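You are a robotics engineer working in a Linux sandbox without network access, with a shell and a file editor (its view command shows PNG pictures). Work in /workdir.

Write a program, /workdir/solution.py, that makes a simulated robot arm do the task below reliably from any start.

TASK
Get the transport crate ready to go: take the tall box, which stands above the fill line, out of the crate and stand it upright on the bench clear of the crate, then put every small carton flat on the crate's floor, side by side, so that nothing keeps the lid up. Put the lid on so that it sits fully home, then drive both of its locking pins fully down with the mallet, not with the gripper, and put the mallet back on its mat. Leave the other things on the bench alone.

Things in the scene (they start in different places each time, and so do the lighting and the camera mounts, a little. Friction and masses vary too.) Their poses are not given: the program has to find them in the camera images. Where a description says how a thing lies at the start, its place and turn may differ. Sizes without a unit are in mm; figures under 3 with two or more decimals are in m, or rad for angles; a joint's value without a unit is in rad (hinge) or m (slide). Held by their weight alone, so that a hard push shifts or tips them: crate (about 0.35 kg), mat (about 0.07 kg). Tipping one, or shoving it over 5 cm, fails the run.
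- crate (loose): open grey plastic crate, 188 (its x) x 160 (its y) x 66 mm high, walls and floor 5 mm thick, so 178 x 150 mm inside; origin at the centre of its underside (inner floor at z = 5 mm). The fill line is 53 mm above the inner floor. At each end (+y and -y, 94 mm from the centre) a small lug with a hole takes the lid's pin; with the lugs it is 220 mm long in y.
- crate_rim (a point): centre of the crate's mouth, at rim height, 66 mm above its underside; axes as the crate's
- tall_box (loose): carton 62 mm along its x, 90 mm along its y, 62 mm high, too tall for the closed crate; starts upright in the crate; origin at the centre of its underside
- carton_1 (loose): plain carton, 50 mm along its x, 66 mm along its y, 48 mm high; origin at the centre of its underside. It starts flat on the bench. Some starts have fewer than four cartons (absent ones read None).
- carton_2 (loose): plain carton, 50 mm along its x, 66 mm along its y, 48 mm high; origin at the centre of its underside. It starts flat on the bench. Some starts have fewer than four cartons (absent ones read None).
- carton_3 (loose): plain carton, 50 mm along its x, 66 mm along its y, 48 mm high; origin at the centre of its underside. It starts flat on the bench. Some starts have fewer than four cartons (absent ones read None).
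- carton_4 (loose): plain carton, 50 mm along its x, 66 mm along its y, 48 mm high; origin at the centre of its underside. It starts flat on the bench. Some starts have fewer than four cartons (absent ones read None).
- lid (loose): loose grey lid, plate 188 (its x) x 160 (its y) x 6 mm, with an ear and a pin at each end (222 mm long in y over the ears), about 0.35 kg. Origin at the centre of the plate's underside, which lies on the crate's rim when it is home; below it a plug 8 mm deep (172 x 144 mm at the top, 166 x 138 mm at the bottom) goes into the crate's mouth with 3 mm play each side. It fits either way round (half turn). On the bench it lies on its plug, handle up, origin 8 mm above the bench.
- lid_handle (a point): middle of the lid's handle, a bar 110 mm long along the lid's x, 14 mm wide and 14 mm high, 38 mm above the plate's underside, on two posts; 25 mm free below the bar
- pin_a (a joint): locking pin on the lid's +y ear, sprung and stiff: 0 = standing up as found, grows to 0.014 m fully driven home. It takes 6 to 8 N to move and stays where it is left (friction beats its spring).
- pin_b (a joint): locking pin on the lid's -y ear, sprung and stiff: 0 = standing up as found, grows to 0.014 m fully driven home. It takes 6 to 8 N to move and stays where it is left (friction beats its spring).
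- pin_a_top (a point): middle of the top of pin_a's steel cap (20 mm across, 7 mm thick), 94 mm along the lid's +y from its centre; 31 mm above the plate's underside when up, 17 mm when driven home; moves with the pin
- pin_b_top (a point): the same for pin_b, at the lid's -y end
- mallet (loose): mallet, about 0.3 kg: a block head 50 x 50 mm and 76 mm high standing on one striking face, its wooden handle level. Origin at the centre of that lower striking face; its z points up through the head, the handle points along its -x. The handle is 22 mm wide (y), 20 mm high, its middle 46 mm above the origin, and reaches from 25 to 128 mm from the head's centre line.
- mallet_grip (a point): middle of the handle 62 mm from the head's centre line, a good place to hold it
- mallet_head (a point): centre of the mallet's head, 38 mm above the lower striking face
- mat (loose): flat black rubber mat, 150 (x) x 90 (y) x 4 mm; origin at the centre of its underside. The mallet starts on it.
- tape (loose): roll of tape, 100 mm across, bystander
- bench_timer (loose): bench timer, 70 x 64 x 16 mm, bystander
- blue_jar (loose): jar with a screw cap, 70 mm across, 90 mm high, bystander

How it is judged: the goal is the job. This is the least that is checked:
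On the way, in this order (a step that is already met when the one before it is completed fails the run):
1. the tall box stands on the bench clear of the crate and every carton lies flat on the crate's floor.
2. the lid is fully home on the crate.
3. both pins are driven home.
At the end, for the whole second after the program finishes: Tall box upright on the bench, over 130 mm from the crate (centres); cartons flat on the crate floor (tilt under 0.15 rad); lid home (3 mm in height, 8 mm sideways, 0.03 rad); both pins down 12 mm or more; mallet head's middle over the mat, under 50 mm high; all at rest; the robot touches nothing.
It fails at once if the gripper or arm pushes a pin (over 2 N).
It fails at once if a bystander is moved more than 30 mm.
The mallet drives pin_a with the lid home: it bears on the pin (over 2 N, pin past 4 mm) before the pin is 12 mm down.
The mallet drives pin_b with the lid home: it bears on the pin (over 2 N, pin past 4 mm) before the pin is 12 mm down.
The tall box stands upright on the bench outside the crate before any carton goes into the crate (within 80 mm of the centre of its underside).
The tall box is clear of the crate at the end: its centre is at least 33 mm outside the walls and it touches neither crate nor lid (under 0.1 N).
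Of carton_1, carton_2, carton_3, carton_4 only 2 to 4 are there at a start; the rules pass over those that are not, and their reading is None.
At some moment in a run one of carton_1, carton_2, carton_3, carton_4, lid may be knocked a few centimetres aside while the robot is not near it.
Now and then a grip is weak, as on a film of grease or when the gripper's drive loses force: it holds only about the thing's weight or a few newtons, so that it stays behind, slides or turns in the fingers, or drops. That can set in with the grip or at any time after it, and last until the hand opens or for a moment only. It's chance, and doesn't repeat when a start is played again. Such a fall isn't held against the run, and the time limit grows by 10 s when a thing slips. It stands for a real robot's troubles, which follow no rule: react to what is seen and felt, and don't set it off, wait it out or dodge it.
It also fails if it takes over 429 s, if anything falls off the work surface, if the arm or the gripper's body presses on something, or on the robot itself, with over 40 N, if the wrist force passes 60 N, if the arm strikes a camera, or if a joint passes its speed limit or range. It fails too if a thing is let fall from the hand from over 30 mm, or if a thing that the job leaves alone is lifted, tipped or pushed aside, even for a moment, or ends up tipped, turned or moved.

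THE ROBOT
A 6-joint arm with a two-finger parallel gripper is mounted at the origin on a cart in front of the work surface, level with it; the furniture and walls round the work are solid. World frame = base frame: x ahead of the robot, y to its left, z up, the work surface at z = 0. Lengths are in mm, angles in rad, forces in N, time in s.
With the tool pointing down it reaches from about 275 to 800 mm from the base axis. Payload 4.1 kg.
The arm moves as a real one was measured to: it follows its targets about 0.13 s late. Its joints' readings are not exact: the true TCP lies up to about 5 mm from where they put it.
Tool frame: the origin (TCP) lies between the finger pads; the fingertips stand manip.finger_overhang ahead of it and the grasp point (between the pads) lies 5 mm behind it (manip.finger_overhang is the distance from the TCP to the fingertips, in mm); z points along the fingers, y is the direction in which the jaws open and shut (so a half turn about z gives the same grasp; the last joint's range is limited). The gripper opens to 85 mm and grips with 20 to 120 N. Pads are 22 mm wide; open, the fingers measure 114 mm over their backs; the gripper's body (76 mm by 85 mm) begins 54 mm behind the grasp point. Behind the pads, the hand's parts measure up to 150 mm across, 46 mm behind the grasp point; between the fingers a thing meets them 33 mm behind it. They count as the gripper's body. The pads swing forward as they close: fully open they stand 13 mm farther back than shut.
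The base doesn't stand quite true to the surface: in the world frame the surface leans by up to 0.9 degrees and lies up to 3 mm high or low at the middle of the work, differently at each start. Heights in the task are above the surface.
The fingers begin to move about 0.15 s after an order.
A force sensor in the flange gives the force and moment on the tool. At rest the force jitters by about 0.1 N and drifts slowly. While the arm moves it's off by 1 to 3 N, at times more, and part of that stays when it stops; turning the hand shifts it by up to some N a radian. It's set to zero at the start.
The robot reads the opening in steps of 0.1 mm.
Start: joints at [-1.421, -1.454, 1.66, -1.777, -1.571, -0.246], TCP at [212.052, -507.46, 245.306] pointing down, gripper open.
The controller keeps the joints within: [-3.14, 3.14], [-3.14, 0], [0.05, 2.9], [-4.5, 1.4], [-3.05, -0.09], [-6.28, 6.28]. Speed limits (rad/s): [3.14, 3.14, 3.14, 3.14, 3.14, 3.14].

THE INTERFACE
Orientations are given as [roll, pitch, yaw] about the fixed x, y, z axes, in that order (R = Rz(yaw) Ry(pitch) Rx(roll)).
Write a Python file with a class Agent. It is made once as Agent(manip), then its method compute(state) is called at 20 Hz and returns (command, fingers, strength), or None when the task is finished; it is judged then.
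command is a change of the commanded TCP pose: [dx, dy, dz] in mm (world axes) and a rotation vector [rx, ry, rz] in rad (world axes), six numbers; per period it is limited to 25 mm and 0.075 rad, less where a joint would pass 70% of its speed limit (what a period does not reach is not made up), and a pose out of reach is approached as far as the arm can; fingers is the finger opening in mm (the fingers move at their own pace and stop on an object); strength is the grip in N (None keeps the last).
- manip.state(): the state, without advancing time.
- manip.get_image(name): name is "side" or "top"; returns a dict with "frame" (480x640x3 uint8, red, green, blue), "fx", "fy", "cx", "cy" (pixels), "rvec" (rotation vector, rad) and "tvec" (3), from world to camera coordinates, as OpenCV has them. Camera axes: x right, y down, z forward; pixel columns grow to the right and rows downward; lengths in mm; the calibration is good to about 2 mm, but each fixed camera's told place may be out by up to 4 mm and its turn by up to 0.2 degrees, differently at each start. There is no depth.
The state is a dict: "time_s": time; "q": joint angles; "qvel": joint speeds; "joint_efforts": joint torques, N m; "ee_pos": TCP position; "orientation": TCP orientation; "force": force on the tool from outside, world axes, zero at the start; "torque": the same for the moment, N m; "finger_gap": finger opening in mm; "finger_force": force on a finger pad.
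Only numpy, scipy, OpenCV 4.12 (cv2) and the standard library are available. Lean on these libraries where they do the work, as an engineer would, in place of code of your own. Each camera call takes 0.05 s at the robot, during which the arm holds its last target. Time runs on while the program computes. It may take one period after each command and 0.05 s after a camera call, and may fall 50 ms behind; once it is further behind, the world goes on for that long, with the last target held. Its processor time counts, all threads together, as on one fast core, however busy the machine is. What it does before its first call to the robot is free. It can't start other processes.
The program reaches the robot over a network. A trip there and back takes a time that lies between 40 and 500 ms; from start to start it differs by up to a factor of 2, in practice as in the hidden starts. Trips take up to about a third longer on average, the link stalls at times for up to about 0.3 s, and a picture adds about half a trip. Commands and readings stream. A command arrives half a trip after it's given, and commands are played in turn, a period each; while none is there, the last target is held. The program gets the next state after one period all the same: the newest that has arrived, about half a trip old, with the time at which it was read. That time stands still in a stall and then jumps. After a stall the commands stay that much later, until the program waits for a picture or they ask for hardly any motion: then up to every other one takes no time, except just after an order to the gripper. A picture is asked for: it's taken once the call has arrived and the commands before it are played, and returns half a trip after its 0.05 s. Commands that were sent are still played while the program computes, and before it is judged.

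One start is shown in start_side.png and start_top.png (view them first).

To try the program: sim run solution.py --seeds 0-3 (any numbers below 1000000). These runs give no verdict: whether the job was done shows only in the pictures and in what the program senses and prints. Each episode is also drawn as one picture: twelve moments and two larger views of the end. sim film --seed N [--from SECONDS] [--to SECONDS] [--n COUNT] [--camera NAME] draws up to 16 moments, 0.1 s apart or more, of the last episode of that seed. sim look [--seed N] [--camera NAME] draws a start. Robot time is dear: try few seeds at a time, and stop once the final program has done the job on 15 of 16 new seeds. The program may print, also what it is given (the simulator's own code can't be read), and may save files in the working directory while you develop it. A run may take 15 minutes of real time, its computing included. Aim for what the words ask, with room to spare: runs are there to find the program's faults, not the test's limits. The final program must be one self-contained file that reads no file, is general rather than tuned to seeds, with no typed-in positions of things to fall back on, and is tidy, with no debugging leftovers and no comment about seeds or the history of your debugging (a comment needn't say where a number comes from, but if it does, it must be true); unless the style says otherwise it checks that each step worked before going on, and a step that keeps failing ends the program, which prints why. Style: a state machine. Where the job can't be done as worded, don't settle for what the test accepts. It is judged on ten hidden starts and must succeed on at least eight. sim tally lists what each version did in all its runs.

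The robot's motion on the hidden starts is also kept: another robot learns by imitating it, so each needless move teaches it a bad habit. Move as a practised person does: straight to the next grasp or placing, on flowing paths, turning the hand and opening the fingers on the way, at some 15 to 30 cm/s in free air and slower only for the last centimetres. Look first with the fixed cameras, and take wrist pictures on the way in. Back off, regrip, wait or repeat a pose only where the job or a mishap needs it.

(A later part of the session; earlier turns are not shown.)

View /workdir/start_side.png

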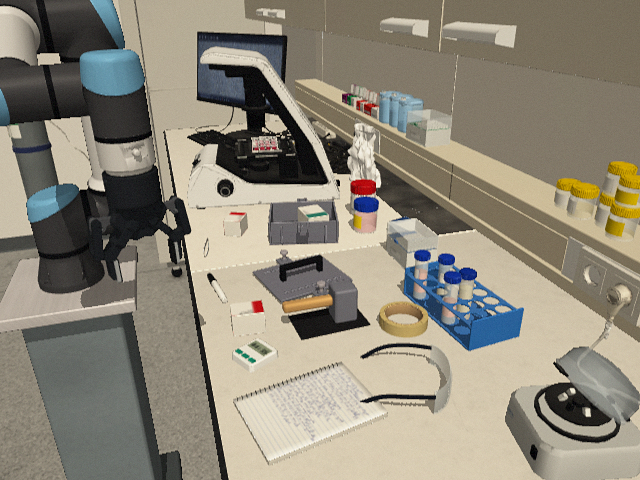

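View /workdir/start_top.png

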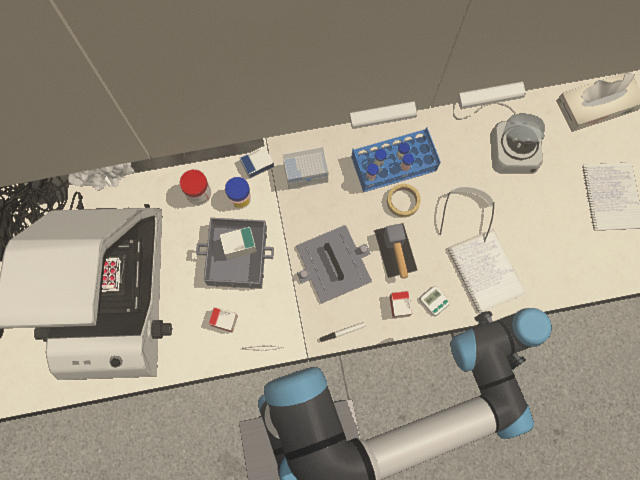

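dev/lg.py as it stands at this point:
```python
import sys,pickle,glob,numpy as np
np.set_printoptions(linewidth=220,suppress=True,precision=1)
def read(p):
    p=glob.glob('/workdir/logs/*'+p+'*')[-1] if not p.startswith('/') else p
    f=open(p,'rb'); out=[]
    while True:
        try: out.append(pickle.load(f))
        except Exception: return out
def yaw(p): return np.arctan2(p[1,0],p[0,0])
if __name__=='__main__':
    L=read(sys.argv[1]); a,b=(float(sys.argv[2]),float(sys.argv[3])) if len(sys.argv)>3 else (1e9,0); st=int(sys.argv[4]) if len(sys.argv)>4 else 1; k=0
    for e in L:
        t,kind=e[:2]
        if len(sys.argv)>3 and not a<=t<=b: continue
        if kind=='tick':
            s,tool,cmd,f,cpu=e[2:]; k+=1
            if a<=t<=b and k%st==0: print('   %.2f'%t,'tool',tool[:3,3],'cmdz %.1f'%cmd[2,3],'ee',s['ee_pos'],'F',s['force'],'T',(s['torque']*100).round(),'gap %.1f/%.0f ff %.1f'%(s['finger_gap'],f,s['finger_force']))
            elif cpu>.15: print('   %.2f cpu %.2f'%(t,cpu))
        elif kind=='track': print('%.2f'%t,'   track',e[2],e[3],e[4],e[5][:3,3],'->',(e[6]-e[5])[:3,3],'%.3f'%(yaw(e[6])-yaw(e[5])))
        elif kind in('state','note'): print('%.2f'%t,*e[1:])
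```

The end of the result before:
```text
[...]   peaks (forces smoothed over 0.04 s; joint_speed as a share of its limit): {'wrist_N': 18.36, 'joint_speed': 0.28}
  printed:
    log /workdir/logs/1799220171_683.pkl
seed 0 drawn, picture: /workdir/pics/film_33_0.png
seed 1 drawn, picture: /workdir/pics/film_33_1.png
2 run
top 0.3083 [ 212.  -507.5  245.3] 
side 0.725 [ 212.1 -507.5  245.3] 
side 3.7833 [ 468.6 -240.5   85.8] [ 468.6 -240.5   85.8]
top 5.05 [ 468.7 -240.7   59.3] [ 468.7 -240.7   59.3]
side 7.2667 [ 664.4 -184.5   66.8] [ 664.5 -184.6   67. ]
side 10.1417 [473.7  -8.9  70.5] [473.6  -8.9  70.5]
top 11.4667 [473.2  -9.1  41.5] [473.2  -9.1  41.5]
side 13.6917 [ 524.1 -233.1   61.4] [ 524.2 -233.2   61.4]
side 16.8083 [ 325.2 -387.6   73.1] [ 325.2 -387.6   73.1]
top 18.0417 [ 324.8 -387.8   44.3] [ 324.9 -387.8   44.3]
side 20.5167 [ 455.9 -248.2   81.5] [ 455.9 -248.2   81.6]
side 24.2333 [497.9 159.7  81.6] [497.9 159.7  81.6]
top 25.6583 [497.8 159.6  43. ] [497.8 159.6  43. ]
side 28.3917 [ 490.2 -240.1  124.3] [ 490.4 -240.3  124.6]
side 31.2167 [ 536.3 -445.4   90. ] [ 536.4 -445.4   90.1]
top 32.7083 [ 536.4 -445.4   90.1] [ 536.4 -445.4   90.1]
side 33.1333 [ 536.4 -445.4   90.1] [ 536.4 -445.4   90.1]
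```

```bash
cd /workdir/dev; python3 lg.py 051_356 10.5 16.5 4 | cut -c1-170; python3 lg.py 171_744 | tail -22;  python3 lg.py 171_744 35.6 37.6 | cut -c1-170; python3 lg.py 171_683 | tail -14; python3 lg.py 171_683 32.5 52 2 | cut -c1-170
```

View /workdir/pics/film_33_0.png

```text
   10.68 tool [648.  -64.   51.2] cmdz 51.1 ee [647.4 -64.9  52.5] F [-4.7  0.4  8.2] T [37. 65.  6.] gap 61.7/0 ff 24.2
   10.88 tool [648.  -64.   50.9] cmdz 50.8 ee [647.5 -64.9  52.4] F [-5.3  0.3 11. ] T [46. 81.  6.] gap 61.7/0 ff 24.5
   11.08 tool [648.  -64.   50.6] cmdz 50.5 ee [647.7 -64.9  52.4] F [-5.7  0.7 13.8] T [54. 98.  6.] gap 61.7/0 ff 24.8
   11.28 tool [648.  -64.   50.3] cmdz 50.2 ee [647.8 -64.9  52.3] F [-6.7  0.6 16.7] T [ 65. 113.   7.] gap 61.7/0 ff 25.1
   11.48 tool [648. -64.  50.] cmdz 49.9 ee [647.9 -65.   52.3] F [-7.7  0.6 19.6] T [ 74. 130.   7.] gap 61.7/0 ff 25.4
   11.68 tool [648.  -64.   49.7] cmdz 49.6 ee [648.  -65.   52.2] F [-8.2  0.9 22.2] T [ 83. 149.   7.] gap 61.7/0 ff 25.7
   11.88 tool [648.  -64.   49.4] cmdz 49.3 ee [648.2 -65.   52.2] F [-8.6  1.1 25.5] T [ 91. 162.   7.] gap 61.7/0 ff 26.0
   12.08 tool [648.  -64.   49.1] cmdz 49.0 ee [648.3 -65.1  52.1] F [-9.4  1.2 28.1] T [100. 180.   7.] gap 61.7/0 ff 26.3
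   12.28 tool [648.  -64.   48.8] cmdz 48.7 ee [648.4 -65.1  52.1] F [-8.9  1.1 32.1] T [ 74. 174.  13.] gap 61.7/0 ff 26.9
   12.48 tool [648.  -64.   48.5] cmdz 48.4 ee [648.4 -65.1  52. ] F [-12.6   2.   34.4] T [101. 264.  12.] gap 61.7/0 ff 27.0
   12.68 tool [648.  -64.   48.2] cmdz 48.1 ee [648.5 -65.1  52. ] F [-11.5   1.8  35.9] T [102. 243.   5.] gap 61.7/0 ff 27.1
   12.88 tool [648.  -64.   47.9] cmdz 47.8 ee [648.6 -65.2  51.9] F [-15.2   2.9  40.3] T [ 99. 331.   6.] gap 61.7/0 ff 27.5
   13.08 tool [648.  -64.   47.6] cmdz 47.5 ee [648.7 -65.2  51.8] F [-14.5   2.7  42.3] T [102. 312.   1.] gap 61.7/0 ff 27.7
   13.28 tool [648.  -64.   47.3] cmdz 47.2 ee [648.8 -65.3  51.7] F [-15.6   3.1  45.2] T [ 89. 342.   2.] gap 61.7/0 ff 28.0
   13.48 tool [648. -64.  47.] cmdz 46.9 ee [648.9 -65.3  51.7] F [-18.2   3.7  49.5] T [102. 414.   1.] gap 61.7/0 ff 28.4
   13.68 tool [648. -64.  43.] cmdz 42.9 ee [649.1 -65.3  51.6] F [-16.9   3.4  50.9] T [ 96. 382.   2.] gap 61.7/0 ff 28.6
   13.88 tool [648. -64.  41.] cmdz 40.9 ee [649.3 -65.4  51.4] F [-14.3   3.6  49.1] T [ 72. 308.  18.] gap 61.7/0 ff 28.2
   14.08 tool [648. -64.  41.] cmdz 40.9 ee [649.7 -65.4  49.7] F [-9.1  4.  48.6] T [ 87. 142.  35.] gap 61.7/0 ff 28.5
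   14.28 tool [648. -64.  41.] cmdz 40.9 ee [650.3 -65.3  46.7] F [-7.1  3.1 56.4] T [133. 113.  40.] gap 61.7/0 ff 31.8
   14.48 tool [648. -64.  41.] cmdz 40.9 ee [650.3 -65.4  46.5] F [-10.5   4.   58.2] T [134. 195.  37.] gap 61.7/0 ff 32.2
   14.68 tool [648. -64.  41.] cmdz 40.9 ee [650.3 -65.4  46.4] F [-10.6   4.2  58.3] T [136. 196.  37.] gap 61.7/0 ff 32.2
26.77    track carton ['side'] True [ 462.8 -287.7    0. ] -> [0. 0. 0.] 0.000
26.77 state grasp carton
28.12    track crate ['top'] True [598.3 105.5   0. ] -> [0. 0. 0.] 0.000
28.12    track tall box ['top'] True [391.6  47.9  -0. ] -> [0. 0. 0.] 0.000
28.12    track lid ['top'] True [ 623.5 -224.4    8. ] -> [0. 0. 0.] 0.000
28.12    track carton ['top'] True [508.8 -16.2  -0. ] -> [0. 0. 0.] 0.000
28.12    track carton ['top'] True [623.6  62.    5. ] -> [-0.4 -0.3  0. ] -0.017
28.12    track carton ['top'] True [641.1 132.1   5. ] -> [ 0.  -0.1  0. ] 0.003
28.18 state carry carton
31.18 state set_down carton
32.43 state choose carton
32.43 note job carton 4.31652612666131 59.0
32.43 state approach carton
35.02    track carton ['side'] True [508.8 -16.2  -0. ] -> [0. 0. 0.] 0.000
35.02 state grasp carton
36.53    track crate ['top'] True [598.3 105.5   0. ] -> [0. 0. 0.] 0.000
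36.53    track tall box ['top'] True [391.6  47.9  -0. ] -> [0. 0. 0.] 0.000
36.53    track lid ['top'] True [ 623.5 -224.4    8. ] -> [0. 0. 0.] 0.000
36.53    track carton ['top'] True [573. 149.   5.] -> [-0.3  0.4  0. ] -0.023
36.53    track carton ['top'] True [623.3  61.6   5. ] -> [0. 0. 0.] 0.000
36.53    track carton ['top'] True [641.2 132.1   5. ] -> [0. 0. 0.] 0.000
36.53 state carry carton
   35.62 tool [508.8 -16.2  45.1] cmdz 50.4 ee [508.9 -17.3  91.6] F [  6.  -14.5   1. ] T [-49. -19.  10.] gap 59.0/59 ff 0.0
   35.68 tool [508.8 -16.2  42.3] cmdz 47.7 ee [508.9 -17.3  88.6] F [  5.7 -14.6   0.3] T [-50. -18.  11.] gap 59.0/59 ff 0.0
   35.73 tool [508.8 -16.2  40.5] cmdz 45.8 ee [509.  -17.3  85.2] F [  5.4 -14.2   1. ] T [-50. -18.   9.] gap 59.0/59 ff 0.0
   35.77 tool [508.8 -16.2  39.5] cmdz 44.8 ee [509.  -17.3  82.5] F [  5.8 -14.7   0.1] T [-51. -18.  10.] gap 59.0/59 ff 0.0
   35.83 tool [508.8 -16.2  39.1] cmdz 44.5 ee [509.  -17.2  77. ] F [  5.6 -13.8  -0. ] T [-50. -18.  10.] gap 59.0/59 ff 0.0
   35.88 tool [508.8 -16.2  39.1] cmdz 44.4 ee [509.  -17.2  70.9] F [  5.3 -14.8   0.6] T [-51. -20.  11.] gap 59.0/59 ff 0.0
   35.93 tool [508.8 -16.2  39.1] cmdz 44.4 ee [509.  -17.2  65.7] F [  5.  -14.2   0.4] T [-50. -19.   9.] gap 59.0/0 ff 0.0
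   35.98 tool [508.8 -16.2  39.1] cmdz 44.4 ee [509.  -17.2  60.6] F [  5.9 -14.5   0.4] T [-49. -20.  10.] gap 59.0/0 ff 0.0
36.53    track crate ['top'] True [598.3 105.5   0. ] -> [0. 0. 0.] 0.000
36.53    track tall box ['top'] True [391.6  47.9  -0. ] -> [0. 0. 0.] 0.000
36.53    track lid ['top'] True [ 623.5 -224.4    8. ] -> [0. 0. 0.] 0.000
36.53    track carton ['top'] True [573. 149.   5.] -> [-0.3  0.4  0. ] -0.023
36.53    track carton ['top'] True [623.3  61.6   5. ] -> [0. 0. 0.] 0.000
36.53    track carton ['top'] True [641.2 132.1   5. ] -> [0. 0. 0.] 0.000
36.53 state carry carton
   36.53 tool [508.8 -16.2  39.2] cmdz 44.5 ee [508.9 -17.1  56.7] F [  5.5 -15.1   0.8] T [-50. -20.  10.] gap 59.0/0 ff 0.0
   36.58 tool [508.8 -16.2  39.9] cmdz 45.3 ee [509.1 -17.1  44.6] F [  5.1 -14.1   2.5] T [-41.  -9.  10.] gap 49.6/0 ff 21.5
   36.63 tool [508.8 -16.2  42. ] cmdz 47.3 ee [509.1 -17.1  44.6] F [  5.4 -14.1   1.8] T [-41. -18.  10.] gap 49.6/0 ff 21.4
   36.68 tool [508.8 -16.2  45.7] cmdz 51.1 ee [509.1 -17.1  44.6] F [  5.3 -14.3   2.1] T [-42. -17.  12.] gap 49.6/0 ff 21.5
   36.73 tool [508.8 -16.2  51.4] cmdz 56.7 ee [509.1 -17.1  44.5] F [  5.6 -13.8   0.1] T [-43. -23.   9.] gap 49.9/0 ff 4.7
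   36.77 tool [508.8 -16.2  58.9] cmdz 64.2 ee [509.  -17.1  44.5] F [  5.7 -14.    0.2] T [-43. -23.  11.] gap 49.9/0 ff 2.9
   36.83 tool [508.8 -16.2  67.9] cmdz 73.2 ee [509.  -17.   44.4] F [  5.5 -14.    0.3] T [-44. -23.  11.] gap 49.9/0 ff 2.6
   36.88 tool [508.8 -16.2  77.9] cmdz 83.2 ee [509.  -17.1  44.4] F [  5.4 -14.4   0.1] T [-44. -24.  10.] gap 49.9/0 ff 2.5
   36.93 tool [508.8 -16.2  88.2] cmdz 93.6 ee [509.  -17.   44.5] F [  5.7 -13.6  -0.8] T [-43. -22.  10.] gap 49.9/0 ff 2.4
   36.98 tool [508.8 -16.2  98.2] cmdz 103.6 ee [508.9 -17.   44.7] F [  5.6 -13.9  -0.4] T [-44. -20.  10.] gap 49.9/0 ff 2.4
   37.03 tool [508.9 -16.2 107.2] cmdz 112.6 ee [508.9 -17.   45.8] F [  5.9 -14.7  -1.4] T [-45. -22.  11.] gap 49.9/0 ff 2.3
   37.08 tool [509.  -15.9 114.7] cmdz 120.1 ee [508.9 -17.   47.4] F [  5.4 -14.8  -0.9] T [-47. -21.  10.] gap 49.9/0 ff 2.2
   37.13 tool [509.2 -15.4 120.4] cmdz 125.7 ee [508.8 -17.1  51.2] F [  5.4 -15.1  -1.8] T [-52. -19.  10.] gap 49.9/0 ff 1.9
   37.17 tool [509.8 -14.3 124.1] cmdz 129.5 ee [508.8 -17.1  55.4] F [  5.3 -15.2  -1.3] T [-57. -19.  10.] gap 49.9/0 ff 1.6
   37.22 tool [510.6 -12.6 126.2] cmdz 131.6 ee [508.8 -17.1  60.7] F [  5.9 -15.6  -1. ] T [-56. -19.  11.] gap 49.9/0 ff 2.0
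   37.27 tool [511.7 -10.3 127. ] cmdz 132.3 ee [508.8 -17.2  69.9] F [  5.7 -14.7  -0.8] T [-50. -19.  10.] gap 46.0/0 ff 0.0
   37.33 tool [511.7 -10.3 127. ] cmdz 132.3 ee [508.9 -17.3  79.1] F [  6.3 -14.5  -0.5] T [-48. -20.  11.] gap 38.3/0 ff 0.0
   37.38 tool [511.7 -10.3 127. ] cmdz 132.3 ee [509.  -17.3  90.5] F [  5.8 -14.9   0.2] T [-50. -19.  11.] gap 29.0/0 ff 0.0
   37.42 tool [511.7 -10.3 127. ] cmdz 132.3 ee [509.  -17.4  98.6] F [  6.1 -14.6  -0.4] T [-50. -20.  11.] gap 22.4/0 ff 0.0
   37.48 tool [511.7 -10.3 127. ] cmdz 132.3 ee [509.1 -17.4 107.6] F [  5.2 -15.1  -0.8] T [-50. -19.  11.] gap 14.3/0 ff 0.0
   37.52 tool [511.7 -10.3 127. ] cmdz 132.3 ee [509.2 -17.2 115.5] F [  5.2 -15.5  -0.5] T [-50. -18.   9.] gap 6.3/0 ff 0.0
   37.58 tool [511.7 -10.3 127. ] cmdz 132.3 ee [509.5 -16.6 122.7] F [  5.6 -14.9  -0.5] T [-51. -19.   9.] gap 0.2/0 ff 0.0
33.02    track crate ['top'] True [ 490.  -240.9    0. ] -> [0. 0. 0.] 0.000
33.02    track tall box ['top'] True [ 662.7 -184.1   -0. ] -> [0. 0. 0.] 0.000
33.02    track lid ['top'] True [ 490.  -240.9   66. ] -> [-0.5  0.3  0. ] -0.003
33.02    track carton ['top'] None [ 522.7 -233.3    5. ] -> [0. 0. 0.] 0.000
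33.02    track carton ['top'] None [ 454.4 -247.5    5. ] -> [0. 0. 0.] 0.000
33.08 state drive_pins mallet
34.74 note press
39.10 note pressed
41.02 note press
45.12 note pressed
45.12 state carry mallet
47.60 state set_down mallet
48.20 state choose mallet
48.20 state withdraw mallet
   32.54 tool [ 536.4 -446.1   48.1] cmdz 52.7 ee [ 536.6 -446.    66. ] F [-9.5  5.   0.3] T [3. 5. 0.] gap 44.0/0 ff 0.0
33.02    track crate ['top'] True [ 490.  -240.9    0. ] -> [0. 0. 0.] 0.000
33.02    track tall box ['top'] True [ 662.7 -184.1   -0. ] -> [0. 0. 0.] 0.000
33.02    track lid ['top'] True [ 490.  -240.9   66. ] -> [-0.5  0.3  0. ] -0.003
33.02    track carton ['top'] None [ 522.7 -233.3    5. ] -> [0. 0. 0.] 0.000
33.02    track carton ['top'] None [ 454.4 -247.5    5. ] -> [0. 0. 0.] 0.000
33.08 state drive_pins mallet
   33.08 tool [ 536.4 -446.1   48.1] cmdz 52.7 ee [ 536.6 -446.    52.7] F [-10.7   6.2   3. ] T [ 51.  38. -11.] gap 21.0/0 ff 59.9
   33.17 tool [ 536.4 -446.1   50.8] cmdz 55.4 ee [ 536.5 -446.    52.8] F [-9.9  5.9  2.4] T [44. 15. -8.] gap 21.0/0 ff 59.7
   33.27 tool [ 536.4 -446.1   59.9] cmdz 64.5 ee [ 536.5 -446.    52.8] F [-10.1   5.9   1.9] T [44. 15. -9.] gap 21.0/0 ff 59.7
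   33.37 tool [ 536.7 -445.3   76.6] cmdz 81.2 ee [ 536.5 -446.    52.8] F [-10.1   5.9   2.3] T [43. 16. -9.] gap 21.0/0 ff 59.7
   33.48 tool [ 538.6 -439.5   99. ] cmdz 103.6 ee [ 536.4 -445.9   52.9] F [-10.4   4.9  -2. ] T [18. 13. -3.] gap 21.0/0 ff 59.2
   33.57 tool [ 543.1 -426.2  122.7] cmdz 127.2 ee [ 536.3 -445.8   54.9] F [-10.4   5.1  -4.2] T [  1. -13.   2.] gap 21.0/0 ff 59.0
   33.67 tool [ 549.8 -406.3  142.7] cmdz 147.0 ee [ 536.3 -445.6   62.7] F [-9.6  5.2 -4.6] T [ -3. -14.   0.] gap 21.0/0 ff 59.0
   33.77 tool [ 557.4 -383.7  155.7] cmdz 159.8 ee [ 536.8 -444.4   79.1] F [-9.5  4.2 -5.2] T [-11. -10.   2.] gap 21.0/0 ff 59.0
   33.88 tool [ 564.1 -363.8  161.2] cmdz 165.1 ee [ 538.9 -438.9  100.1] F [-10.4   3.1  -2.6] T [-20.  -7.   1.] gap 21.0/0 ff 59.0
   33.98 tool [ 568.5 -350.5  161.7] cmdz 165.5 ee [ 543.3 -426.6  122.9] F [-9.7  2.1 -4. ] T [-17.  -7.   2.] gap 21.0/0 ff 59.0
   34.08 tool [ 570.5 -344.7  156.5] cmdz 160.2 ee [ 549.8 -408.   142.8] F [-9.6  3.4 -2.5] T [-6. -9.  3.] gap 21.0/0 ff 59.0
   34.17 tool [ 570.8 -343.9  154.1] cmdz 157.8 ee [ 557.1 -386.5  156.5] F [-9.9  4.2 -2.9] T [  6. -14.   1.] gap 21.0/0 ff 59.0
   34.27 tool [ 570.8 -343.9  154.1] cmdz 157.8 ee [ 563.2 -368.2  162.9] F [-10.4   5.3  -2.5] T [ 15. -16.   1.] gap 21.0/0 ff 59.0
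34.74 note press
   34.79 tool [ 570.7 -343.9  153.2] cmdz 157.0 ee [ 571.3 -342.9  157.4] F [-9.7  4.4 -2.8] T [  1. -12.   1.] gap 21.0/0 ff 59.0
   34.90 tool [ 570.8 -343.9  149.5] cmdz 153.3 ee [ 571.3 -342.9  157.4] F [-9.6  4.5 -2.8] T [  2. -11.   1.] gap 21.0/0 ff 59.0
   35.00 tool [ 570.8 -343.9  145.8] cmdz 149.6 ee [ 571.3 -342.9  157.4] F [-9.6  4.1 -2.7] T [  1. -14.  -1.] gap 21.0/0 ff 59.0
   35.10 tool [ 570.8 -343.9  145.1] cmdz 148.8 ee [ 571.3 -342.9  157.4] F [-9.7  4.4 -2.5] T [  1. -11.   1.] gap 21.0/0 ff 59.0
   35.19 tool [ 570.8 -343.9  144.1] cmdz 147.8 ee [ 571.3 -343.   156.4] F [-9.8  4.4 -2.7] T [  1. -12.   1.] gap 21.0/0 ff 59.0
   35.30 tool [ 570.8 -343.9  143.1] cmdz 146.8 ee [ 571.3 -343.   153.1] F [-9.6  4.7 -2.9] T [  1. -12.   1.] gap 21.0/0 ff 59.0
   35.39 tool [ 570.8 -343.9  142.1] cmdz 145.8 ee [ 571.2 -343.   150.1] F [-9.5  4.9 -3.6] T [  0. -13.   1.] gap 21.0/0 ff 59.0
   35.50 tool [ 570.8 -343.9  141.1] cmdz 144.8 ee [ 571.2 -343.   148.6] F [-9.6  4.  -2.7] T [  2. -12.  -0.] gap 21.0/0 ff 59.0
   35.59 tool [ 570.8 -343.9  140.1] cmdz 143.8 ee [ 571.2 -343.   147.7] F [-9.9  4.5 -3. ] T [  1. -13.   1.] gap 21.0/0 ff 59.0
   35.69 tool [ 570.8 -343.9  139.1] cmdz 142.8 ee [ 571.2 -343.   146.7] F [-9.7  4.6 -2.6] T [  1. -13.   1.] gap 21.0/0 ff 59.0
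   35.79 tool [ 570.8 -343.9  138.1] cmdz 141.8 ee [ 571.3 -343.   145.7] F [-9.9  4.4 -2.6] T [  3. -12.   1.] gap 21.0/0 ff 59.0
   35.90 tool [ 570.8 -343.9  137.1] cmdz 140.8 ee [ 571.4 -343.1  144.9] F [-9.2  5.5  2.5] T [24. -1. -4.] gap 21.0/0 ff 59.6
   36.00 tool [ 570.8 -343.9  136.1] cmdz 139.8 ee [ 571.4 -343.1  144.2] F [-9.7  5.4  3.3] T [36. 19. -3.] gap 21.0/0 ff 59.8
   36.09 tool [ 570.8 -343.9  135.1] cmdz 138.8 ee [ 571.4 -343.1  143.3] F [-9.6  5.6  2.8] T [36. 17. -4.] gap 21.0/0 ff 59.8
   36.19 tool [ 570.8 -343.9  134.1] cmdz 137.8 ee [ 571.4 -343.1  142.3] F [-9.9  5.6  3.5] T [35. 19. -5.] gap 21.0/0 ff 59.8
   36.29 tool [ 570.8 -343.9  133.1] cmdz 136.8 ee [ 571.4 -343.1  141.3] F [-9.6  6.1  3.7] T [38. 19. -5.] gap 21.0/0 ff 59.8
   36.39 tool [ 570.8 -343.9  132.1] cmdz 135.8 ee [ 571.4 -343.1  140.3] F [-9.3  5.2  3.7] T [38. 21. -7.] gap 21.0/0 ff 59.8
   36.50 tool [ 570.8 -343.9  131.1] cmdz 134.8 ee [ 571.4 -343.2  139.3] F [-9.4  5.7  3.5] T [38. 23. -4.] gap 21.0/0 ff 59.9
   36.59 tool [ 570.8 -343.9  130.1] cmdz 133.8 ee [ 571.4 -343.1  138.3] F [-9.8  5.4  3.2] T [39. 23. -5.] gap 21.0/0 ff 59.9
   36.70 tool [ 570.8 -343.9  129.8] cmdz 133.6 ee [ 571.4 -343.2  137.3] F [-9.7  5.5  4.2] T [39. 24. -5.] gap 21.0/0 ff 59.9
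   36.79 tool [ 570.8 -343.9  129.6] cmdz 133.4 ee [ 571.4 -343.2  136.4] F [-9.7  5.4  3.6] T [41. 25. -4.] gap 21.0/0 ff 59.9
   36.89 tool [ 570.8 -343.9  129.3] cmdz 133.1 ee [ 571.4 -343.2  135.4] F [-9.9  5.5  4.1] T [43. 25. -5.] gap 21.0/0 ff 59.9
   36.99 tool [ 570.8 -343.9  129.1] cmdz 132.9 ee [ 571.4 -343.2  134.5] F [-9.6  5.5  4.2] T [40. 25. -6.] gap 21.0/0 ff 59.9
   37.09 tool [ 570.8 -343.9  128.9] cmdz 132.6 ee [ 571.4 -343.2  134. ] F [-9.4  5.1  4.6] T [43. 26. -7.] gap 21.0/0 ff 60.0
   37.19 tool [ 570.8 -343.9  128.6] cmdz 132.4 ee [ 571.4 -343.2  133.7] F [-9.6  5.7  4.4] T [44. 25. -6.] gap 21.0/0 ff 60.0
   37.30 tool [ 570.8 -343.9  128.4] cmdz 132.2 ee [ 571.4 -343.2  133.5] F [-9.7  5.6  4.3] T [44. 28. -8.] gap 21.0/0 ff 60.0
   37.40 tool [ 570.8 -343.9  128.1] cmdz 131.9 ee [ 571.4 -343.2  133.2] F [-9.3  5.7  4.4] T [43. 27. -7.] gap 21.0/0 ff 60.0
   37.49 tool [ 570.8 -343.9  127.9] cmdz 131.7 ee [ 571.4 -343.2  133. ] F [-9.4  5.7  4.3] T [45. 27. -5.] gap 21.0/0 ff 60.0
   37.59 tool [ 570.8 -343.9  127.7] cmdz 131.4 ee [ 571.4 -343.2  132.8] F [-9.5  6.1  4.4] T [44. 27. -7.] gap 21.0/0 ff 60.0
   37.69 tool [ 570.8 -343.9  127.4] cmdz 131.2 ee [ 571.4 -343.2  132.5] F [-9.3  5.5  4.2] T [43. 28. -7.] gap 21.0/0 ff 60.0
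   37.79 tool [ 570.8 -343.9  127.2] cmdz 131.0 ee [ 571.4 -343.2  132.3] F [-9.3  5.6  4.3] T [43. 28. -7.] gap 21.0/0 ff 60.0
   37.89 tool [ 570.8 -343.9  126.9] cmdz 130.7 ee [ 571.4 -343.2  132.1] F [-9.7  5.8  4.5] T [45. 29. -6.] gap 21.0/0 ff 60.0
   37.99 tool [ 570.8 -343.9  126.7] cmdz 130.5 ee [ 571.4 -343.2  131.8] F [-9.3  5.8  4.4] T [46. 28. -6.] gap 21.0/0 ff 60.0
   38.10 tool [ 570.8 -343.9  126.5] cmdz 130.2 ee [ 571.4 -343.2  131.6] F [-9.4  5.9  4.5] T [44. 29. -6.] gap 21.0/0 ff 60.0
   38.20 tool [ 570.8 -343.9  126.2] cmdz 130.0 ee [ 571.4 -343.2  131.3] F [-9.2  5.9  4.4] T [47. 30. -8.] gap 21.0/0 ff 60.0
   38.30 tool [ 570.8 -343.9  126. ] cmdz 129.8 ee [ 571.4 -343.2  131.1] F [-9.6  5.9  4.5] T [46. 29. -6.] gap 21.0/0 ff 60.0
   38.39 tool [ 570.8 -343.9  125.7] cmdz 129.5 ee [ 571.4 -343.2  130.9] F [-9.3  5.6  4.8] T [45. 28. -6.] gap 21.0/0 ff 60.0
   38.49 tool [ 570.8 -343.9  125.5] cmdz 129.3 ee [ 571.4 -343.2  130.6] F [-8.9  5.8  4.9] T [44. 25. -7.] gap 21.0/0 ff 60.1
   38.60 tool [ 570.8 -343.9  125.3] cmdz 129.0 ee [ 571.5 -343.2  130.5] F [-9.2  6.2  6.6] T [56. 31. -8.] gap 21.0/0 ff 60.3
   38.69 tool [ 570.8 -343.9  125. ] cmdz 128.8 ee [ 571.5 -343.3  130.4] F [-8.8  6.2  7.5] T [61. 36. -8.] gap 21.0/0 ff 60.5
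   38.79 tool [ 570.8 -343.9  124.8] cmdz 128.6 ee [ 571.5 -343.3  130.3] F [-8.9  6.3  9.3] T [ 66.  37. -12.] gap 21.0/0 ff 60.7
   38.89 tool [ 570.8 -343.9  124.5] cmdz 128.3 ee [ 571.6 -343.3  130.2] F [-8.6  6.4 10.3] T [ 73.  42. -11.] gap 21.0/0 ff 60.9
   39.00 tool [ 570.8 -343.9  124.3] cmdz 128.1 ee [ 571.6 -343.3  130.1] F [-8.4  7.  12.1] T [ 82.  47. -13.] gap 21.0/0 ff 61.1
39.10 note pressed
   39.10 tool [ 570.8 -343.9  124.3] cmdz 128.1 ee [ 571.7 -343.4  130. ] F [-8.4  7.1 13.7] T [ 89.  53. -13.] gap 21.0/0 ff 61.3
   39.19 tool [ 570.8 -343.9  127.9] cmdz 131.6 ee [ 571.7 -343.4  129.9] F [-8.3  7.2 14.5] T [ 93.  54. -15.] gap 21.0/0 ff 61.4
   39.30 tool [ 570.7 -343.8  138.6] cmdz 142.4 ee [ 571.8 -343.4  129.8] F [-8.5  7.4 16.2] T [100.  58. -17.] gap 21.0/0 ff 61.6
   39.39 tool [ 570.2 -341.2  154.1] cmdz 157.9 ee [ 571.8 -343.4  129.7] F [-8.2  7.5 17. ] T [105.  61. -17.] gap 21.0/0 ff 61.8
   39.49 tool [ 568.1 -332.1  167.9] cmdz 171.6 ee [ 571.8 -343.4  129.8] F [-9.1  7.3 14. ] T [ 98.  73. -15.] gap 21.0/0 ff 61.5
   39.60 tool [ 564.4 -315.   174.9] cmdz 178.5 ee [ 571.2 -343.1  132.2] F [-9.7  4.4 -4.7] T [  4. -10.  -0.] gap 21.0/0 ff 59.0
   39.69 tool [ 559.1 -291.4  176.1] cmdz 179.5 ee [ 571.1 -342.7  140.1] F [-9.2  3.8 -4.4] T [ -7. -15.   2.] gap 21.0/0 ff 59.0
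   39.79 tool [ 553.3 -265.2  176.1] cmdz 179.3 ee [ 570.7 -340.3  153.9] F [-9.1  4.3 -3.3] T [-14. -18.   2.] gap 21.0/0 ff 59.0
   39.89 tool [ 547.5 -239.   176.1] cmdz 179.2 ee [ 569.  -332.4  167.4] F [-9.8  2.8 -2.9] T [-19. -17.   1.] gap 21.0/0 ff 59.0
   40.00 tool [ 541.7 -212.8  176.1] cmdz 179.0 ee [ 565.5 -315.5  176.2] F [-9.6  2.7 -3.5] T [-17. -16.   3.] gap 21.0/0 ff 59.0
   40.10 tool [ 536.4 -189.2  174.7] cmdz 177.5 ee [ 560.6 -293.3  178.7] F [-10.8   3.8  -3.5] T [ -6. -13.   3.] gap 21.0/0 ff 59.0
   40.20 tool [ 532.7 -172.1  167.5] cmdz 170.3 ee [ 555.1 -267.9  179. ] F [-9.9  5.7 -3.8] T [ -1. -13.   2.] gap 21.0/0 ff 59.0
   40.30 tool [ 530.6 -163.   158.3] cmdz 161.0 ee [ 549.3 -241.8  179. ] F [-8.7  4.6 -2.9] T [  0. -12.   1.] gap 21.0/0 ff 59.0
   40.40 tool [ 530.1 -160.4  154.2] cmdz 156.9 ee [ 543.6 -215.9  178.8] F [-9.5  4.1 -2.4] T [  9. -12.   1.] gap 21.0/0 ff 59.0
   40.48 tool [ 530.  -160.3  154.1] cmdz 156.7 ee [ 539.2 -196.2  177.6] F [-9.8  5.1 -3.1] T [14. -9. -0.] gap 21.0/0 ff 59.0
41.02 note press
   41.02 tool [ 530.1 -160.3  154. ] cmdz 156.7 ee [ 534.4 -175.1  170.7] F [-9.4  5.7 -3.4] T [20. -8. -1.] gap 21.0/0 ff 59.0
   41.12 tool [ 530.1 -160.3  151.7] cmdz 154.4 ee [ 530.5 -159.5  156.5] F [-9.1  4.5 -2.7] T [  2. -13.   1.] gap 21.0/0 ff 59.0
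   41.23 tool [ 530.  -160.3  147.4] cmdz 150.1 ee [ 530.5 -159.5  156.5] F [-9.5  4.3 -2.9] T [  3. -12.  -1.] gap 21.0/0 ff 59.0
   41.33 tool [ 530.  -160.3  145.1] cmdz 147.8 ee [ 530.5 -159.5  156.5] F [-9.4  4.3 -2.7] T [  1. -11.   0.] gap 21.0/0 ff 59.0
   41.42 tool [ 530.  -160.3  144.6] cmdz 147.3 ee [ 530.6 -159.6  156.1] F [-9.4  4.3 -2. ] T [  3. -11.   0.] gap 21.0/0 ff 59.0
   41.52 tool [ 530.  -160.3  143.6] cmdz 146.3 ee [ 530.6 -159.6  153.9] F [-9.7  4.5 -2.3] T [  0. -12.  -0.] gap 21.0/0 ff 59.0
   41.62 tool [ 530.  -160.3  142.6] cmdz 145.3 ee [ 530.5 -159.6  150.3] F [-9.6  4.3 -3.6] T [  2. -12.   1.] gap 21.0/0 ff 59.0
   41.73 tool [ 530.  -160.3  141.6] cmdz 144.3 ee [ 530.4 -159.6  148.1] F [-9.8  4.8 -2.7] T [  0. -12.   1.] gap 21.0/0 ff 59.0
   41.82 tool [ 530.  -160.3  140.6] cmdz 143.3 ee [ 530.5 -159.6  147.1] F [-10.    4.4  -2.4] T [  2. -10.   2.] gap 21.0/0 ff 59.0
   41.92 tool [ 530.  -160.3  139.6] cmdz 142.3 ee [ 530.5 -159.6  146.1] F [-9.8  4.4 -2.4] T [  2. -13.   1.] gap 21.0/0 ff 59.0
   42.02 tool [ 530.  -160.3  138.6] cmdz 141.3 ee [ 530.5 -159.6  145.1] F [-9.7  4.8 -2.9] T [  2. -11.   1.] gap 21.0/0 ff 59.0
   42.12 tool [ 530.  -160.3  137.6] cmdz 140.3 ee [ 530.6 -159.7  144.3] F [-8.9  4.7  2.8] T [19.  1. -3.] gap 21.0/0 ff 59.6
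   42.23 tool [ 530.  -160.3  136.6] cmdz 139.3 ee [ 530.6 -159.7  143.5] F [-9.9  5.1  3.4] T [28. 21. -3.] gap 21.0/0 ff 59.7
   42.32 tool [ 530.  -160.3  135.6] cmdz 138.3 ee [ 530.6 -159.7  142.6] F [-9.4  5.3  3.5] T [28. 22. -3.] gap 21.0/0 ff 59.7
   42.42 tool [ 530.  -160.3  134.6] cmdz 137.3 ee [ 530.6 -159.7  141.6] F [-9.6  5.6  3.3] T [29. 23. -3.] gap 21.0/0 ff 59.7
   42.52 tool [ 530.  -160.3  133.6] cmdz 136.3 ee [ 530.6 -159.7  140.7] F [-9.4  5.3  3.3] T [30. 24. -2.] gap 21.0/0 ff 59.8
   42.62 tool [ 530.  -160.3  132.6] cmdz 135.3 ee [ 530.6 -159.7  139.6] F [-9.6  5.5  3.6] T [31. 24. -4.] gap 21.0/0 ff 59.8
   42.73 tool [ 530.  -160.3  131.6] cmdz 134.3 ee [ 530.6 -159.7  138.6] F [-9.7  5.5  4. ] T [31. 27. -3.] gap 21.0/0 ff 59.8
   42.83 tool [ 530.  -160.3  130.6] cmdz 133.3 ee [ 530.6 -159.7  137.6] F [-9.8  5.   3.5] T [31. 28. -3.] gap 21.0/0 ff 59.8
   42.92 tool [ 530.  -160.3  129.9] cmdz 132.6 ee [ 530.6 -159.7  136.7] F [-10.1   5.3   3.7] T [33. 30. -3.] gap 21.0/0 ff 59.8
   43.02 tool [ 530.  -160.3  129.7] cmdz 132.4 ee [ 530.6 -159.7  135.7] F [-10.1   5.4   4.2] T [32. 30. -4.] gap 21.0/0 ff 59.8
   43.12 tool [ 530.  -160.3  129.5] cmdz 132.2 ee [ 530.6 -159.7  134.6] F [-10.3   5.3   4.1] T [33. 30. -3.] gap 21.0/0 ff 59.9
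   43.23 tool [ 530.  -160.3  129.2] cmdz 131.9 ee [ 530.6 -159.8  133.7] F [-10.5   5.9   3.9] T [34. 32. -4.] gap 21.0/0 ff 59.9
   43.33 tool [ 530.  -160.3  129. ] cmdz 131.7 ee [ 530.6 -159.8  133. ] F [-9.9  5.3  4. ] T [33. 32. -2.] gap 21.0/0 ff 59.9
   43.42 tool [ 530.  -160.3  128.7] cmdz 131.4 ee [ 530.6 -159.8  132.7] F [-9.7  5.5  4.2] T [36. 32. -5.] gap 21.0/0 ff 59.9
   43.52 tool [ 530.  -160.3  128.5] cmdz 131.2 ee [ 530.6 -159.8  132.5] F [-9.9  5.3  4.3] T [36. 33. -4.] gap 21.0/0 ff 59.9
   43.62 tool [ 530.  -160.3  128.3] cmdz 131.0 ee [ 530.6 -159.8  132.2] F [-9.8  5.6  4.4] T [35. 32. -4.] gap 21.0/0 ff 59.9
   43.72 tool [ 530.  -160.3  128. ] cmdz 130.7 ee [ 530.6 -159.8  132. ] F [-9.6  5.5  4.3] T [35. 34. -4.] gap 21.0/0 ff 59.9
   43.83 tool [ 530.  -160.3  127.8] cmdz 130.5 ee [ 530.6 -159.8  131.7] F [-9.5  5.3  4.3] T [34. 34. -4.] gap 21.0/0 ff 59.9
   43.92 tool [ 530.  -160.3  127.5] cmdz 130.2 ee [ 530.6 -159.8  131.5] F [-9.6  5.2  4.9] T [34. 35. -3.] gap 21.0/0 ff 59.9
   44.02 tool [ 530.  -160.3  127.3] cmdz 130.0 ee [ 530.6 -159.8  131.3] F [-9.7  5.6  4.6] T [34. 34. -4.] gap 21.0/0 ff 59.9
   44.12 tool [ 530.  -160.3  127.1] cmdz 129.8 ee [ 530.6 -159.8  131. ] F [-9.6  5.5  4.5] T [36. 36. -5.] gap 21.0/0 ff 59.9
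   44.23 tool [ 530.  -160.3  126.8] cmdz 129.5 ee [ 530.6 -159.8  130.8] F [-10.    5.4   4.5] T [36. 36. -5.] gap 21.0/0 ff 59.9
   44.33 tool [ 530.  -160.3  126.6] cmdz 129.3 ee [ 530.6 -159.8  130.5] F [-10.    5.3   4.5] T [36. 35. -4.] gap 21.0/0 ff 59.9
   44.42 tool [ 530.  -160.3  126.3] cmdz 129.0 ee [ 530.6 -159.8  130.3] F [-9.9  5.6  4.6] T [37. 36. -5.] gap 21.0/0 ff 59.9
   44.52 tool [ 530.  -160.3  126.1] cmdz 128.8 ee [ 530.6 -159.8  130.1] F [-9.7  5.7  5.7] T [38. 34. -5.] gap 21.0/0 ff 60.1
   44.62 tool [ 530.  -160.3  125.9] cmdz 128.6 ee [ 530.7 -159.8  130. ] F [-9.2  5.3  7.3] T [45. 41. -5.] gap 21.0/0 ff 60.3
   44.72 tool [ 530.  -160.3  125.6] cmdz 128.3 ee [ 530.8 -159.8  129.9] F [-9.4  5.8  8.3] T [52. 46. -6.] gap 21.0/0 ff 60.5
   44.83 tool [ 530.  -160.3  125.4] cmdz 128.1 ee [ 530.8 -159.9  129.7] F [-9.3  5.9 10.2] T [59. 54. -8.] gap 21.0/0 ff 60.8
   44.92 tool [ 530.  -160.3  125.1] cmdz 127.8 ee [ 530.9 -159.9  129.6] F [-9.2  6.  11.4] T [62. 58. -9.] gap 21.0/0 ff 61.0
   45.02 tool [ 530.  -160.3  124.9] cmdz 127.6 ee [ 531.  -159.9  129.5] F [-8.9  6.2 13.3] T [69. 65. -9.] gap 21.0/0 ff 61.2
45.12 note pressed
45.12 state carry mallet
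   45.12 tool [ 530.  -160.3  124.9] cmdz 127.6 ee [ 531.  -159.9  129.4] F [-9.   6.5 14.6] T [ 74.  70. -10.] gap 21.0/0 ff 61.5
   45.22 tool [ 530.  -160.3  128.4] cmdz 131.1 ee [ 531.1 -160.   129.2] F [-9.1  6.4 16.5] T [ 81.  77. -11.] gap 21.0/0 ff 61.7
   45.32 tool [ 530.  -160.4  139. ] cmdz 141.7 ee [ 531.1 -160.   129.1] F [-8.9  6.6 17.7] T [ 89.  81. -12.] gap 21.0/0 ff 61.9
   45.42 tool [ 530.1 -162.9  154.4] cmdz 157.1 ee [ 531.2 -160.   129. ] F [-7.2  6.  14.5] T [ 68.  14. -14.] gap 21.0/0 ff 61.5
   45.52 tool [ 530.3 -171.7  168. ] cmdz 170.7 ee [ 531.2 -160.   129. ] F [-7.3  6.  11.9] T [ 63.   6. -10.] gap 21.0/0 ff 61.4
   45.62 tool [ 530.7 -188.3  174.9] cmdz 177.8 ee [ 530.4 -159.6  131.6] F [-10.    3.9  -4.5] T [ 3. -9.  1.] gap 21.0/0 ff 59.1
   45.73 tool [ 531.2 -211.4  176.1] cmdz 179.1 ee [ 530.3 -159.9  140.7] F [-10.    4.2  -5.1] T [  7. -14.   1.] gap 21.0/0 ff 59.1
   45.82 tool [ 531.8 -237.5  176.1] cmdz 179.2 ee [ 530.6 -162.1  153.3] F [-9.6  5.3 -3.4] T [ 14. -11.   0.] gap 21.0/0 ff 59.1
   45.92 tool [ 532.4 -263.8  176.1] cmdz 179.4 ee [ 531.  -169.7  166.8] F [-9.7  6.3 -2.6] T [ 22. -11.  -2.] gap 21.0/0 ff 59.1
   46.02 tool [ 533.  -290.1  176.1] cmdz 179.6 ee [ 531.5 -184.4  175.2] F [-9.3  5.4 -2.8] T [ 19. -10.  -1.] gap 21.0/0 ff 59.1
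   46.12 tool [ 533.6 -316.4  176. ] cmdz 179.7 ee [ 532.1 -207.6  178.3] F [-9.   6.3 -3.5] T [ 10. -13.  -1.] gap 21.0/0 ff 59.1
   46.22 tool [ 534.2 -342.6  173.3] cmdz 177.2 ee [ 532.6 -230.4  178.9] F [-9.7  6.  -2.6] T [  3. -11.   1.] gap 21.0/0 ff 59.1
   46.32 tool [ 534.8 -368.9  164.1] cmdz 168.2 ee [ 533.2 -256.4  179.1] F [-10.4   5.4  -3.9] T [  3. -12.   1.] gap 21.0/0 ff 59.1
   46.42 tool [ 535.4 -395.   147.2] cmdz 151.5 ee [ 533.8 -282.6  179.3] F [-11.1   7.   -4. ] T [  1. -12.   1.] gap 21.0/0 ff 59.1
   46.52 tool [ 535.9 -418.2  124.6] cmdz 129.1 ee [ 534.4 -308.9  179.3] F [-10.6   5.8  -1.6] T [  2. -11.   1.] gap 21.0/0 ff 59.1
   46.62 tool [ 536.3 -434.8  100.7] cmdz 105.4 ee [ 535.1 -335.2  177.1] F [-10.1   4.4  -2.3] T [  1. -11.   1.] gap 21.0/0 ff 59.1
   46.73 tool [ 536.5 -443.5   80.5] cmdz 85.3 ee [ 535.8 -363.9  168.5] F [-9.5  4.1 -2.6] T [  1. -11.   0.] gap 21.0/0 ff 59.1
   46.82 tool [ 536.5 -446.    67.4] cmdz 72.2 ee [ 536.3 -387.8  154.6] F [-9.   4.2 -2.8] T [ -4. -13.   1.] gap 21.0/0 ff 59.1
   46.92 tool [ 536.5 -446.1   61.9] cmdz 66.6 ee [ 536.6 -413.1  132. ] F [-10.7   4.8  -2. ] T [-14. -11.   2.] gap 21.0/0 ff 59.1
   47.02 tool [ 536.5 -446.1   61.1] cmdz 65.8 ee [ 536.6 -430.5  109. ] F [-10.8   4.   -2.4] T [-19. -13.   2.] gap 21.0/0 ff 59.1
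   47.12 tool [ 536.5 -446.1   61.1] cmdz 65.8 ee [ 536.5 -440.    90.2] F [-9.1  4.6 -4. ] T [-16. -13.   1.] gap 21.0/0 ff 59.1
47.60 state set_down mallet
   47.65 tool [ 536.5 -446.1   60.1] cmdz 64.9 ee [ 536.6 -445.8   65.4] F [-9.7  4.6 -2.6] T [  2. -12.   0.] gap 21.0/0 ff 59.1
   47.75 tool [ 536.5 -446.1   55.8] cmdz 60.6 ee [ 536.6 -445.8   65.4] F [-9.6  4.2 -2.8] T [  1. -13.   1.] gap 21.0/0 ff 59.1
   47.84 tool [ 536.5 -446.1   51.5] cmdz 56.3 ee [ 536.6 -445.8   65.4] F [-9.7  4.5 -2.7] T [  1. -11.   1.] gap 21.0/0 ff 59.1
   47.94 tool [ 536.5 -446.1   50.6] cmdz 55.4 ee [ 536.6 -445.8   65.4] F [-9.6  4.4 -2.5] T [  1. -13.   1.] gap 21.0/0 ff 59.1
   48.04 tool [ 536.5 -446.1   50.6] cmdz 55.4 ee [ 536.6 -445.9   64.5] F [-9.3  4.8 -2.1] T [  2. -10.  -0.] gap 21.0/38 ff 59.1
   48.15 tool [ 536.5 -446.1   50.6] cmdz 55.4 ee [ 536.6 -445.9   60.7] F [-9.4  4.3 -2.5] T [  0. -12.   1.] gap 21.0/38 ff 59.1
48.20 state choose mallet
48.20 state withdraw mallet
   48.25 tool [ 536.5 -446.1   50.9] cmdz 55.7 ee [ 536.5 -445.9   56.9] F [-9.9  4.4 -3.1] T [  2. -12.  -1.] gap 21.0/38 ff 59.1
   48.35 tool [ 536.5 -446.1   53.3] cmdz 58.1 ee [ 536.5 -445.9   55.3] F [-9.5  4.5 -3.1] T [  1. -11.   1.] gap 21.0/38 ff 59.1
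   48.45 tool [ 536.5 -446.1   59.1] cmdz 63.9 ee [ 536.5 -446.    55.2] F [-9.6  4.4  0.8] T [4. 3. 0.] gap 26.9/38 ff 0.0
   48.54 tool [ 536.5 -446.1   68.9] cmdz 73.7 ee [ 536.6 -446.1   55.4] F [-9.7  4.7  0.8] T [ 5.  4. -0.] gap 37.8/38 ff 0.0
   48.63 tool [ 536.5 -446.1   81.8] cmdz 86.6 ee [ 536.6 -446.1   55.7] F [-10.1   4.5   0.3] T [4. 4. 1.] gap 38.0/38 ff 0.0
   48.74 tool [ 536.5 -446.1   96.3] cmdz 101.1 ee [ 536.6 -446.    57.8] F [-9.3  4.4 -0.6] T [2. 2. 1.] gap 38.0/38 ff 0.0
   48.85 tool [ 536.5 -446.1  110.3] cmdz 115.1 ee [ 536.6 -445.9   63.5] F [-9.5  4.4 -0.1] T [4. 3. 1.] gap 38.0/38 ff 0.0
   48.95 tool [ 536.5 -446.1  121.8] cmdz 126.6 ee [ 536.7 -445.9   72.6] F [-9.9  4.7 -0.3] T [4. 3. 1.] gap 38.0/38 ff 0.0
   49.04 tool [ 536.5 -446.1  129.6] cmdz 134.4 ee [ 536.7 -445.8   83.8] F [-9.2  3.7  0. ] T [4. 2. 1.] gap 38.0/38 ff 0.0
   49.15 tool [ 536.5 -446.1  133.6] cmdz 138.4 ee [ 536.9 -445.8   98.9] F [-9.6  3.8  0.2] T [ 4.  4. -0.] gap 38.0/38 ff 0.0
   49.24 tool [ 536.5 -446.1  134.7] cmdz 139.5 ee [ 537.  -445.7  111.6] F [-8.9  4.5 -0.5] T [ 3.  5. -0.] gap 38.0/38 ff 0.0
   49.35 tool [ 536.5 -446.1  134.7] cmdz 139.5 ee [ 537.1 -445.6  124.4] F [-9.8  4.7  0.1] T [4. 5. 2.] gap 38.0/38 ff 0.0
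   50.29 tool [ 536.5 -446.3  134.6] cmdz 139.5 ee [ 537.1 -445.5  132.7] F [-9.9  4.4  0.3] T [4. 3. 1.] gap 38.0/38 ff 0.0
```

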